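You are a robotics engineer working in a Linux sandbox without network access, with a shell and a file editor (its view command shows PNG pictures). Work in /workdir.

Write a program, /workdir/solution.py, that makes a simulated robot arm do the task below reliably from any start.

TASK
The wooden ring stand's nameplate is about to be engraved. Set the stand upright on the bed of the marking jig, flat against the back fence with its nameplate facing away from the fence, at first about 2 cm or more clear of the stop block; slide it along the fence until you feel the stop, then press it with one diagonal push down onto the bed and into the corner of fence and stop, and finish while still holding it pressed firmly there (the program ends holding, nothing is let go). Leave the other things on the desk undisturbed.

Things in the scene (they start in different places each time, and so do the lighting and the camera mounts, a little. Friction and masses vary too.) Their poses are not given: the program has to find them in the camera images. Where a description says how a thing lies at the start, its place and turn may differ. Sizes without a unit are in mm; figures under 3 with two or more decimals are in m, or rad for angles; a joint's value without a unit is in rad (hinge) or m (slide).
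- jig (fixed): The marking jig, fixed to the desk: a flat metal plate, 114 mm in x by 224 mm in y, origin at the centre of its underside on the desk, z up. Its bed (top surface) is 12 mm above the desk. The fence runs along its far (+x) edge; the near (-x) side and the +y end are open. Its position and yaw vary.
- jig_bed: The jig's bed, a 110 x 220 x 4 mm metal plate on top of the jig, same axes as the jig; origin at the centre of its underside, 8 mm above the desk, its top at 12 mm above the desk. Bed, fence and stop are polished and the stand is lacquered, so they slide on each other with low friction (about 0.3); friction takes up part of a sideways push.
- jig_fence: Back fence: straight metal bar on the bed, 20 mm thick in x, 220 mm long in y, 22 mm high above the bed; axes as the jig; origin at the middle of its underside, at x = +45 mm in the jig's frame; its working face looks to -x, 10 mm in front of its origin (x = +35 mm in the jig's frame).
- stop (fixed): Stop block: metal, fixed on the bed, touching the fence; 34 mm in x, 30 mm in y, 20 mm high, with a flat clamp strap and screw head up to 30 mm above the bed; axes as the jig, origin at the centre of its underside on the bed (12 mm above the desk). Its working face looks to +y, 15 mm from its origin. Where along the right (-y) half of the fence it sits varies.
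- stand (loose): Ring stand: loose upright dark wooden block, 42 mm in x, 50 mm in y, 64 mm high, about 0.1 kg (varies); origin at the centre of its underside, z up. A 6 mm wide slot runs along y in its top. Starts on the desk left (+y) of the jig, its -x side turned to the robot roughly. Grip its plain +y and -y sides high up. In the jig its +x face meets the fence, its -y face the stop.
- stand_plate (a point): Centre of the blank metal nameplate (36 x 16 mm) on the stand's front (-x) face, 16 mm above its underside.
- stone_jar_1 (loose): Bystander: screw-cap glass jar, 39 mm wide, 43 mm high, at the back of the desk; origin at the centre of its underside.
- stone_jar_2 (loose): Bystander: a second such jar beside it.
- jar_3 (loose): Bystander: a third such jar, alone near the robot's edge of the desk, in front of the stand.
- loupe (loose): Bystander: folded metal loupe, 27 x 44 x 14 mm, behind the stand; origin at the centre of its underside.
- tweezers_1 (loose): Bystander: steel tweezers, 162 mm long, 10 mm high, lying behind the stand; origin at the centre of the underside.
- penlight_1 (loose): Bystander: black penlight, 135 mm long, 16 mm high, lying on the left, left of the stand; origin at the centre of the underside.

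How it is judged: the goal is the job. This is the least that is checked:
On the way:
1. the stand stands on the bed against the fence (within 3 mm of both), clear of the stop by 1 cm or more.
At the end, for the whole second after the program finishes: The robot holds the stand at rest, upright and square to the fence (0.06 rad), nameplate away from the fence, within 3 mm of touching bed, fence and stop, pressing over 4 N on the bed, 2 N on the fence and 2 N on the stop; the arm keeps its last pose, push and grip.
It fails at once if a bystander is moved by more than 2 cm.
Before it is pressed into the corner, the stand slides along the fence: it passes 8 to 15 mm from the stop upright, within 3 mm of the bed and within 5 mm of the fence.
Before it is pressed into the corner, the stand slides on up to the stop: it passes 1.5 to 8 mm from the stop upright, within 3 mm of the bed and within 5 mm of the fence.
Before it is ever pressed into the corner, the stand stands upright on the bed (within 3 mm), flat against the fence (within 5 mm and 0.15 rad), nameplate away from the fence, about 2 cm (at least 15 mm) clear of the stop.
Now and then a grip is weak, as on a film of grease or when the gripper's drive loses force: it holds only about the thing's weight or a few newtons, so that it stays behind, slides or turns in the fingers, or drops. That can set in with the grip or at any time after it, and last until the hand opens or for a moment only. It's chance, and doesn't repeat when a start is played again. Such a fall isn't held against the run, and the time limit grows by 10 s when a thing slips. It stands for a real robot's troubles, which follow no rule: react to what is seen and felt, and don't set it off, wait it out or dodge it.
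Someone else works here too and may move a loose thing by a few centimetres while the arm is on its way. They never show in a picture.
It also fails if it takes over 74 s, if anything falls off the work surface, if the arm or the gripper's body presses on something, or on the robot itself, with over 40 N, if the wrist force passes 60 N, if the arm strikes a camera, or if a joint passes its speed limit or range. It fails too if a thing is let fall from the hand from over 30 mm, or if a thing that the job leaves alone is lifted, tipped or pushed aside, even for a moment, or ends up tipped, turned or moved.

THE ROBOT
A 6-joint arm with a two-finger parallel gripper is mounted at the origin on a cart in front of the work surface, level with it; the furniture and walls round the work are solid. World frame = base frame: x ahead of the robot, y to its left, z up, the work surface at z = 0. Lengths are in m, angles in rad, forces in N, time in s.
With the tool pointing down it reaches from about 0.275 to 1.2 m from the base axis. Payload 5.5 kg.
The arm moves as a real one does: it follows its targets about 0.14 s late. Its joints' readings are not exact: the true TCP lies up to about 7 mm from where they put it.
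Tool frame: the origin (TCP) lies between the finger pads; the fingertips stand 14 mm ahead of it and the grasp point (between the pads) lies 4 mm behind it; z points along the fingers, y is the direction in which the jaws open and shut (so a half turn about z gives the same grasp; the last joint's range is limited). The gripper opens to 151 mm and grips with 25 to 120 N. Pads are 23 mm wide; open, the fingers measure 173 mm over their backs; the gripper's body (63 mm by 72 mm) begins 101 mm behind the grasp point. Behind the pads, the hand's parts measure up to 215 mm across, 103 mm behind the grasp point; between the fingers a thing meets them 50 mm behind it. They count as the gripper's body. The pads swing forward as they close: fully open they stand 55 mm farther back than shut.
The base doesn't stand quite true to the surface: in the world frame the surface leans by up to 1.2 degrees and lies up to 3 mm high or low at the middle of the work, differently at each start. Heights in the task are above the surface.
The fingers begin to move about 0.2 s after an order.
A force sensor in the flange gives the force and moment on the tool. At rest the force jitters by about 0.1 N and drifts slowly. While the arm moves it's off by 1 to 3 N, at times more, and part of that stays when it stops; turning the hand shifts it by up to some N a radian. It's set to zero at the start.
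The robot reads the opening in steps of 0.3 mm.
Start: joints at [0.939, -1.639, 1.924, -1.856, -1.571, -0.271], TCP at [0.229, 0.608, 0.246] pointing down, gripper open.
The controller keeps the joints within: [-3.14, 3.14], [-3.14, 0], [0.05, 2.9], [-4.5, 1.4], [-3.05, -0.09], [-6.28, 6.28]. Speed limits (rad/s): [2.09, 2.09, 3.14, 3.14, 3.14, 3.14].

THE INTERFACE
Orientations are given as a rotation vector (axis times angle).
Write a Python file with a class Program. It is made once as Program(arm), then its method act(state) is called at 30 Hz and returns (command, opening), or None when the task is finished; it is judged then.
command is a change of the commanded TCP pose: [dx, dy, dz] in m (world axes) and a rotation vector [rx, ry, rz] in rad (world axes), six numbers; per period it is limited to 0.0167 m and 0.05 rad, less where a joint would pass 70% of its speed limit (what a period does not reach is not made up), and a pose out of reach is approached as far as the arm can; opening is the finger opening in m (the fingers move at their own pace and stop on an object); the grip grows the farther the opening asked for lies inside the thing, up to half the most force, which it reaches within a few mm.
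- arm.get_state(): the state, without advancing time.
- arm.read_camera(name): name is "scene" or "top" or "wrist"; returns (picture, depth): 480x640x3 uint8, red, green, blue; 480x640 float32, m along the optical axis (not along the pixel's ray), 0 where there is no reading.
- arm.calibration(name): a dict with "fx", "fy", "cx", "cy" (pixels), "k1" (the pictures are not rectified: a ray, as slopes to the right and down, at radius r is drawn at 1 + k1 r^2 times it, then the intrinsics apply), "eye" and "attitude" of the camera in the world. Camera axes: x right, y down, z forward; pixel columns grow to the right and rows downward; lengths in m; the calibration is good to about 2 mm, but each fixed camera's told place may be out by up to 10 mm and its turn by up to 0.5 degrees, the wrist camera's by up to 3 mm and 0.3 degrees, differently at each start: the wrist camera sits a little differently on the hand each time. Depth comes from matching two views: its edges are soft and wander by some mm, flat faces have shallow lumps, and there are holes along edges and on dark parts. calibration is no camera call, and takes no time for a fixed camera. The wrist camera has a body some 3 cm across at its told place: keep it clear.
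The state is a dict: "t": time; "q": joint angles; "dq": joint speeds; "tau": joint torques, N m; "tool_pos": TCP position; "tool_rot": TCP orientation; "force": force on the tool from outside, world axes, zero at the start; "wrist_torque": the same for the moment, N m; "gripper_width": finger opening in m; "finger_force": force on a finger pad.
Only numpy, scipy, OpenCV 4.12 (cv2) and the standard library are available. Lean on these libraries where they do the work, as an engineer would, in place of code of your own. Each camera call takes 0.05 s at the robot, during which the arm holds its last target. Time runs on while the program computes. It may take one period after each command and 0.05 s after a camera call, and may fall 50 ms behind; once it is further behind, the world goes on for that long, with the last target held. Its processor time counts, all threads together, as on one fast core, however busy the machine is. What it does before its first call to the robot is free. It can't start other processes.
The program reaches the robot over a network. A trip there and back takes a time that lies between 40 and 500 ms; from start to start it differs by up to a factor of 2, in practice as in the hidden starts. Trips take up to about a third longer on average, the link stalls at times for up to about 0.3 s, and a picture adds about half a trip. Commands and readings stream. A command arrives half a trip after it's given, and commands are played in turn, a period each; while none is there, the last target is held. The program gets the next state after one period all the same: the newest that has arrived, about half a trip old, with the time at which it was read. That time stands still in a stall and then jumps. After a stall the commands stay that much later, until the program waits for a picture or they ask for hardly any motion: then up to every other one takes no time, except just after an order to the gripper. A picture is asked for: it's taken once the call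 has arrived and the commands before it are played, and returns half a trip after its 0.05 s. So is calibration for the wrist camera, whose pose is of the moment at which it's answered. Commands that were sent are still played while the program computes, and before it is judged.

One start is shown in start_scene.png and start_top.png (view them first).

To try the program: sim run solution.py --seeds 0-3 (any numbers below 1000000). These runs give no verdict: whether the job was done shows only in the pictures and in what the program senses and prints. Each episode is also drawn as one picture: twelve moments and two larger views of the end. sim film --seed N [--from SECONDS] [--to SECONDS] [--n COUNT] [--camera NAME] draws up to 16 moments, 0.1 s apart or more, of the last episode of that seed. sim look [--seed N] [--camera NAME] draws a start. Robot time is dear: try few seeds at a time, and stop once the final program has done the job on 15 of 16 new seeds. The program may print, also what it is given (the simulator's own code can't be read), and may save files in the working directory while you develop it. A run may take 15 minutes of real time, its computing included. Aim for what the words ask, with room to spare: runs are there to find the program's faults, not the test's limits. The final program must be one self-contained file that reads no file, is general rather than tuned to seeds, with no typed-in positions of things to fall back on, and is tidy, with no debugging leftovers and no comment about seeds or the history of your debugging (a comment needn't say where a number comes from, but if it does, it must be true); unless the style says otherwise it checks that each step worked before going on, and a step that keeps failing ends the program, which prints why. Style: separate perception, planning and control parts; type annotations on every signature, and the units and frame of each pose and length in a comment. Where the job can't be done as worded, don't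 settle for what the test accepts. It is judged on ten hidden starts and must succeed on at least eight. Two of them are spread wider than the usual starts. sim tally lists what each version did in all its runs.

View /workdir/start_scene.png

View /workdir/start_top.png

```bash
cd /workdir; ls -la; sim --help; sim run --help; sim look --help; sim film --help; nproc; python3 -V
```

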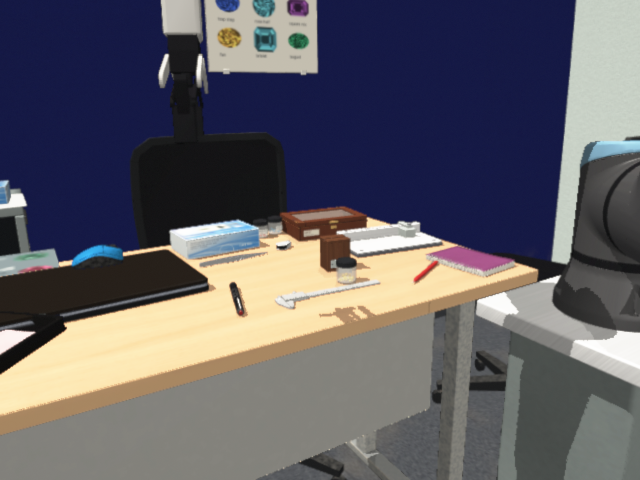

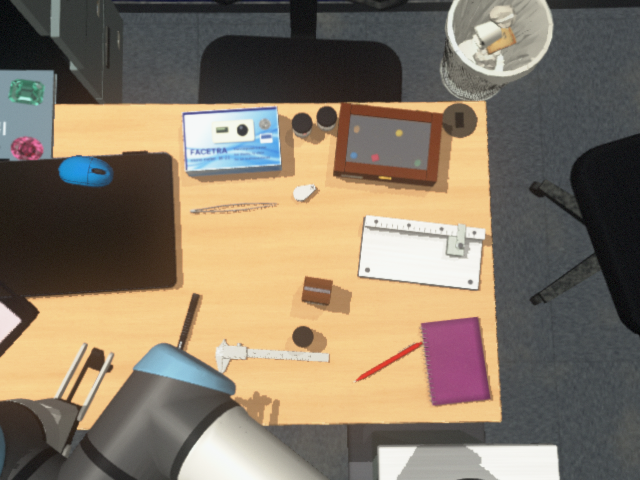

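```text
total 756
drwxr-xr-x  3 agent agent   4096 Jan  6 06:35 .
drwxr-xr-x 23 root  root    4096 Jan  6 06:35 ..
drwxr-xr-x  2 agent agent   4096 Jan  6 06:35 pics
-rw-r--r--  1 agent agent 317616 Jan  1  1970 start_scene.png
-rw-r--r--  1 agent agent 440042 Jan  1  1970 start_top.png
usage: sim [-h] {run,look,film,tally} ...

positional arguments:
  {run,look,film,tally}

options:
  -h, --help            show this help message and exit
usage: sim run [-h] [--seeds SEEDS] [--film] program

positional arguments:
  program

options:
  -h, --help     show this help message and exit
  --seeds SEEDS
  --film
usage: sim look [-h] [--seed SEED] [--camera CAMERA]

options:
  -h, --help       show this help message and exit
  --seed SEED
  --camera CAMERA
usage: sim film [-h] [--seed SEED] [--from START] [--to STOP] [--n N]
                [--camera CAMERA]

options:
  -h, --help       show this help message and exit
  --seed SEED
  --from START
  --to STOP
  --n N
  --camera CAMERA
4
Python 3.13.15
```

```bash
cd /workdir; mkdir -p data; cat > cap.py <<'E'
import numpy as np, pickle, time, os
class Program:
    def __init__(s, arm):
        s.arm=arm; s.n=0
    def act(s, st):
        out={'st':st}
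        for c in ('top','scene','wrist'):
            t0=s.arm.get_state()['t']
            out[c]=s.arm.read_camera(c)+(s.arm.calibration(c),)
            print(c,t0,s.arm.get_state()['t'],out[c][2])
        print(st)
        k=len(os.listdir('/workdir/data'))
        pickle.dump(out,open(f'/workdir/data/s{k}_{int(time.time()*1000)%100000}.pkl','wb'))
        return None
E
sim run cap.py --seeds 0-5; ls data pics; sim tally
```

```text
seed 0: ran (2.78 s)
  peaks (forces smoothed over 0.04 s; joint_speed as a share of its limit): {'wrist_N': 0.02, 'joint_speed': 0.0}
  printed:
    top 0.0 0.2667 {'fx': 731.0900667618159, 'fy': 731.0900667618159, 'cx': 317.5050070043429, 'cy': 244.1696645100505, 'k1': 0.07513909409877692, 'eye': array([0.34370312, 0.27714448, 1.35235401]), 'attitude': array([-2.14945888,  2.15120435, -0.1287913 ])}
    scene 0.2667 0.7083 {'fx': 512.8769318275093, 'fy': 512.8769318275093, 'cx': 320.3875513780424, 'cy': 235.22322026560377, 'k1': -0.04347873316810208, 'eye': array([-0.42803723,  0.77918234,  0.30754982]), 'attitude': array([-1.00035282,  1.82208095, -1.38473678])}
    wrist 0.7083 1.375 {'fx': 474.1874207849449, 'fy': 474.1874207849449, 'cx': 311.78302999891116, 'cy': 236.94328602000192, 'k1': -0.09609249071326925, 'eye': array([0.25885002, 0.69908466, 0.45542531]), 'attitude': array([ 2.74283088, -0.50078726, -0.09098506])}
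    {'t': 0.0, 'q': array([ 0.9389828 , -1.63870934,  1.92423299, -1.85629377, -1.570799  ,
           -0.27104469]), 'dq': array([ 9.35180453e-04, -8.51536461e-04, -3.36770783e-03,  1.03479622e-04,
           -2.56668582e-03,  4.13720807e-06]), 'tau': array([-5.00290669e-04, -4.17256374e+01, -4.69049352e+01, -4.47009937e+00,
           -1.50252721e-02,  1.85797765e-03]), 'tool_pos': array([0.22947327, 0.60814194, 0.24599394]), 'tool_rot': array([ 2.58393285e+00,  1.78684795e+00, -3.75267633e-05]), 'force': array([0., 0., 0.]), 'wrist_torque': array([-5.54048008e-05, -7.79563248e-04,  4.71565916e-04]), 'finger_force': 0.0, 'gripper_width': 0.150768}
seed 1: ran (2.23 s)
  peaks (forces smoothed over 0.04 s; joint_speed as a share of its limit): {'wrist_N': 0.04, 'joint_speed': 0.0}
  printed:
    top 0.0 0.1917 {'fx': 731.0900667618159, 'fy': 731.0900667618159, 'cx': 317.5050070043429, 'cy': 244.1696645100505, 'k1': 0.07513909409877692, 'eye': array([0.36030369, 0.28448796, 1.34421673]), 'attitude': array([-2.15746463,  2.19857081, -0.1012047 ])}
    scene 0.1917 0.45 {'fx': 512.8769318275093, 'fy': 512.8769318275093, 'cx': 320.3875513780424, 'cy': 235.22322026560377, 'k1': -0.04347873316810208, 'eye': array([-0.40519461,  0.80245789,  0.31207693]), 'attitude': array([-1.06456663,  1.80225367, -1.39009339])}
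    wrist 0.45 0.8667 {'fx': 474.1874207849449, 'fy': 474.1874207849449, 'cx': 311.78302999891116, 'cy': 236.94328602000192, 'k1': -0.09609249071326925, 'eye': array([0.25885069, 0.6990848 , 0.45542921]), 'attitude': array([ 2.74283103, -0.5007872 , -0.09098487])}
    {'t': 0.0, 'q': array([ 0.93900363, -1.63869031,  1.92420373, -1.85631426, -1.57079312,
           -0.27098947]), 'dq': array([-0.00020613,  0.00050191, -0.00204681, -0.00020295,  0.00269553,
            0.00174854]), 'tau': array([-9.03519726e-01, -4.01176811e+01, -4.72124513e+01, -4.53130206e+00,
           -2.80616672e-02,  4.19512627e-03]), 'tool_pos': array([0.22947362, 0.60816834, 0.24600403]), 'tool_rot': array([-2.58396900e+00, -1.78680727e+00, -5.05468974e-06]), 'force': array([0., 0., 0.]), 'wrist_torque': array([0.00903558, 0.00602337, 0.00340471]), 'finger_force': 0.0, 'gripper_width': 0.150768}
seed 2: ran (2.28 s)
  peaks (forces smoothed over 0.04 s; joint_speed as a share of its limit): {'wrist_N': 0.04, 'joint_speed': 0.0}
  printed:
    top 0.0 0.2417 {'fx': 731.0900667618159, 'fy': 731.0900667618159, 'cx': 317.5050070043429, 'cy': 244.1696645100505, 'k1': 0.07513909409877692, 'eye': array([0.32300617, 0.25450648, 1.37383704]), 'attitude': array([-2.1108067 ,  2.17780057, -0.11956121])}
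    scene 0.2417 0.4917 {'fx': 512.8769318275093, 'fy': 512.8769318275093, 'cx': 320.3875513780424, 'cy': 235.22322026560377, 'k1': -0.04347873316810208, 'eye': array([-0.43516346,  0.78126511,  0.30671341]), 'attitude': array([-1.03941239,  1.8097888 , -1.38656788])}
    wrist 0.4917 0.8917 {'fx': 474.1874207849449, 'fy': 474.1874207849449, 'cx': 311.78302999891116, 'cy': 236.94328602000192, 'k1': -0.09609249071326925, 'eye': array([0.25885063, 0.69908076, 0.45543446]), 'attitude': array([ 2.7428311 , -0.50078738, -0.09098474])}
    {'t': 0.0, 'q': array([ 0.93903165, -1.63868954,  1.92421718, -1.85629558, -1.57081578,
           -0.27097288]), 'dq': array([-0.000838  , -0.00105509,  0.00154445,  0.00074358,  0.00128117,
           -0.00140794]), 'tau': array([ 2.12806763e-01, -4.21082812e+01, -4.68297880e+01, -4.45571358e+00,
           -1.01862403e-02, -3.43632467e-03]), 'tool_pos': array([0.22945507, 0.6081579 , 0.24599232]), 'tool_rot': array([ 2.58393973e+00,  1.78680886e+00, -3.21032757e-05]), 'force': array([0., 0., 0.]), 'wrist_torque': array([-0.00013871,  0.00131267,  0.00098988]), 'finger_force': 0.0, 'gripper_width': 0.150768}
seed 3: ran (2.55 s)
  peaks (forces smoothed over 0.04 s; joint_speed as a share of its limit): {'wrist_N': 0.05, 'joint_speed': 0.0}
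  printed:
    top 0.0 0.2583 {'fx': 731.0900667618159, 'fy': 731.0900667618159, 'cx': 317.5050070043429, 'cy': 244.1696645100505, 'k1': 0.07513909409877692, 'eye': array([0.31549943, 0.26553501, 1.36345516]), 'attitude': array([-2.13602212,  2.16334252, -0.13494214])}
    scene 0.2583 0.5667 {'fx': 512.8769318275093, 'fy': 512.8769318275093, 'cx': 320.3875513780424, 'cy': 235.22322026560377, 'k1': -0.04347873316810208, 'eye': array([-0.42915747,  0.79635618,  0.29031444]), 'attitude': array([-1.05877573,  1.76468834, -1.41881462])}
    wrist 0.5667 1.15 {'fx': 474.1874207849449, 'fy': 474.1874207849449, 'cx': 311.78302999891116, 'cy': 236.94328602000192, 'k1': -0.09609249071326925, 'eye': array([0.25884998, 0.69908315, 0.4554278 ]), 'attitude': array([ 2.74283098, -0.50078679, -0.09098492])}
    {'t': 0.0, 'q': array([ 0.93901155, -1.63869325,  1.92419643, -1.85629802, -1.57076498,
           -0.27100061]), 'dq': array([-0.00129408,  0.00109531, -0.0009121 ,  0.00244011, -0.00208037,
           -0.00088152]), 'tau': array([ 1.05609618e+00, -4.23708578e+01, -4.67759722e+01, -4.43996326e+00,
            4.84750602e-02, -6.90763545e-04]), 'tool_pos': array([0.22945859, 0.60817458, 0.2460088 ]), 'tool_rot': array([-2.58393173e+00, -1.78681790e+00,  1.83306939e-05]), 'force': array([0., 0., 0.]), 'wrist_torque': array([-0.00711321,  0.00111412,  0.00542258]), 'finger_force': 0.0, 'gripper_width': 0.150768}
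seed 4: ran (2.36 s)
  peaks (forces smoothed over 0.04 s; joint_speed as a share of its limit): {'wrist_N': 0.04, 'joint_speed': 0.0}
  printed:
    top 0.0 0.2333 {'fx': 731.0900667618159, 'fy': 731.0900667618159, 'cx': 317.5050070043429, 'cy': 244.1696645100505, 'k1': 0.07513909409877692, 'eye': array([0.35680045, 0.2853666 , 1.34143068]), 'attitude': array([-2.126325  ,  2.20167909, -0.14075337])}
    scene 0.2333 0.5333 {'fx': 512.8769318275093, 'fy': 512.8769318275093, 'cx': 320.3875513780424, 'cy': 235.22322026560377, 'k1': -0.04347873316810208, 'eye': array([-0.41328835,  0.80883586,  0.33482651]), 'attitude': array([-1.074158  ,  1.82510963, -1.39916715])}
    wrist 0.5333 0.975 {'fx': 474.1874207849449, 'fy': 474.1874207849449, 'cx': 311.78302999891116, 'cy': 236.94328602000192, 'k1': -0.09609249071326925, 'eye': array([0.25885109, 0.6990864 , 0.45542916]), 'attitude': array([ 2.74283091, -0.50078727, -0.09098476])}
    {'t': 0.0, 'q': array([ 0.9390087 , -1.63868938,  1.92421127, -1.85628119, -1.57078884,
           -0.27100206]), 'dq': array([-0.00048645,  0.00071389, -0.00088849, -0.00099916, -0.00143827,
            0.00038217]), 'tau': array([-6.56379936e-01, -4.02026338e+01, -4.72044600e+01, -4.52746218e+00,
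           -2.02058434e-02, -2.54279628e-03]), 'tool_pos': array([0.22945927, 0.60815691, 0.24599444]), 'tool_rot': array([ 2.58395276e+00,  1.78682978e+00, -5.87971680e-05]), 'force': array([0., 0., 0.]), 'wrist_torque': array([ 0.00126183, -0.00236004,  0.01104382]), 'finger_force': 0.0, 'gripper_width': 0.150768}
seed 5: ran (2.77 s)
  peaks (forces smoothed over 0.04 s; joint_speed as a share of its limit): {'wrist_N': 0.05, 'joint_speed': 0.0}
  printed:
    top 0.0 0.425 {'fx': 731.0900667618159, 'fy': 731.0900667618159, 'cx': 317.5050070043429, 'cy': 244.1696645100505, 'k1': 0.07513909409877692, 'eye': array([0.31725914, 0.25660243, 1.36699197]), 'attitude': array([-2.11824575,  2.16870332, -0.13234503])}
    scene 0.425 0.7917 {'fx': 512.8769318275093, 'fy': 512.8769318275093, 'cx': 320.3875513780424, 'cy': 235.22322026560377, 'k1': -0.04347873316810208, 'eye': array([-0.41922079,  0.80756283,  0.30719504]), 'attitude': array([-1.02191671,  1.77634805, -1.3970909 ])}
    wrist 0.7917 1.3583 {'fx': 474.1874207849449, 'fy': 474.1874207849449, 'cx': 311.78302999891116, 'cy': 236.94328602000192, 'k1': -0.09609249071326925, 'eye': array([0.25885015, 0.69908043, 0.45543195]), 'attitude': array([ 2.74283102, -0.50078733, -0.09098471])}
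    {'t': 0.0, 'q': array([ 0.93901301, -1.63871151,  1.92420566, -1.85632954, -1.57078492,
           -0.27102808]), 'dq': array([ 0.00060064,  0.00256917, -0.00092293, -0.00253011,  0.00122517,
           -0.00060616]), 'tau': array([ 1.78753123e-02, -4.21471173e+01, -4.68282603e+01, -4.45024387e+00,
           -3.13731040e-02,  2.14226477e-03]), 'tool_pos': array([0.2294674 , 0.60817516, 0.24601785]), 'tool_rot': array([-2.58391044e+00, -1.78685843e+00, -5.20941603e-05]), 'force': array([0., 0., 0.]), 'wrist_torque': array([-0.01062847, -0.00373815, -0.00090676]), 'finger_force': 0.0, 'gripper_width': 0.150768}
6 run
data:
s0_37427.pkl
s1_37481.pkl
s2_37744.pkl
s3_37801.pkl
s4_42078.pkl
s5_42196.pkl

pics:
version 1, cap.py: 6 runs, on seeds 0-5; peak wrist force 0 N, highest fall 0 mm, largest shift of a thing to be left alone 0 mm
The program as it stands hasn't run.
```

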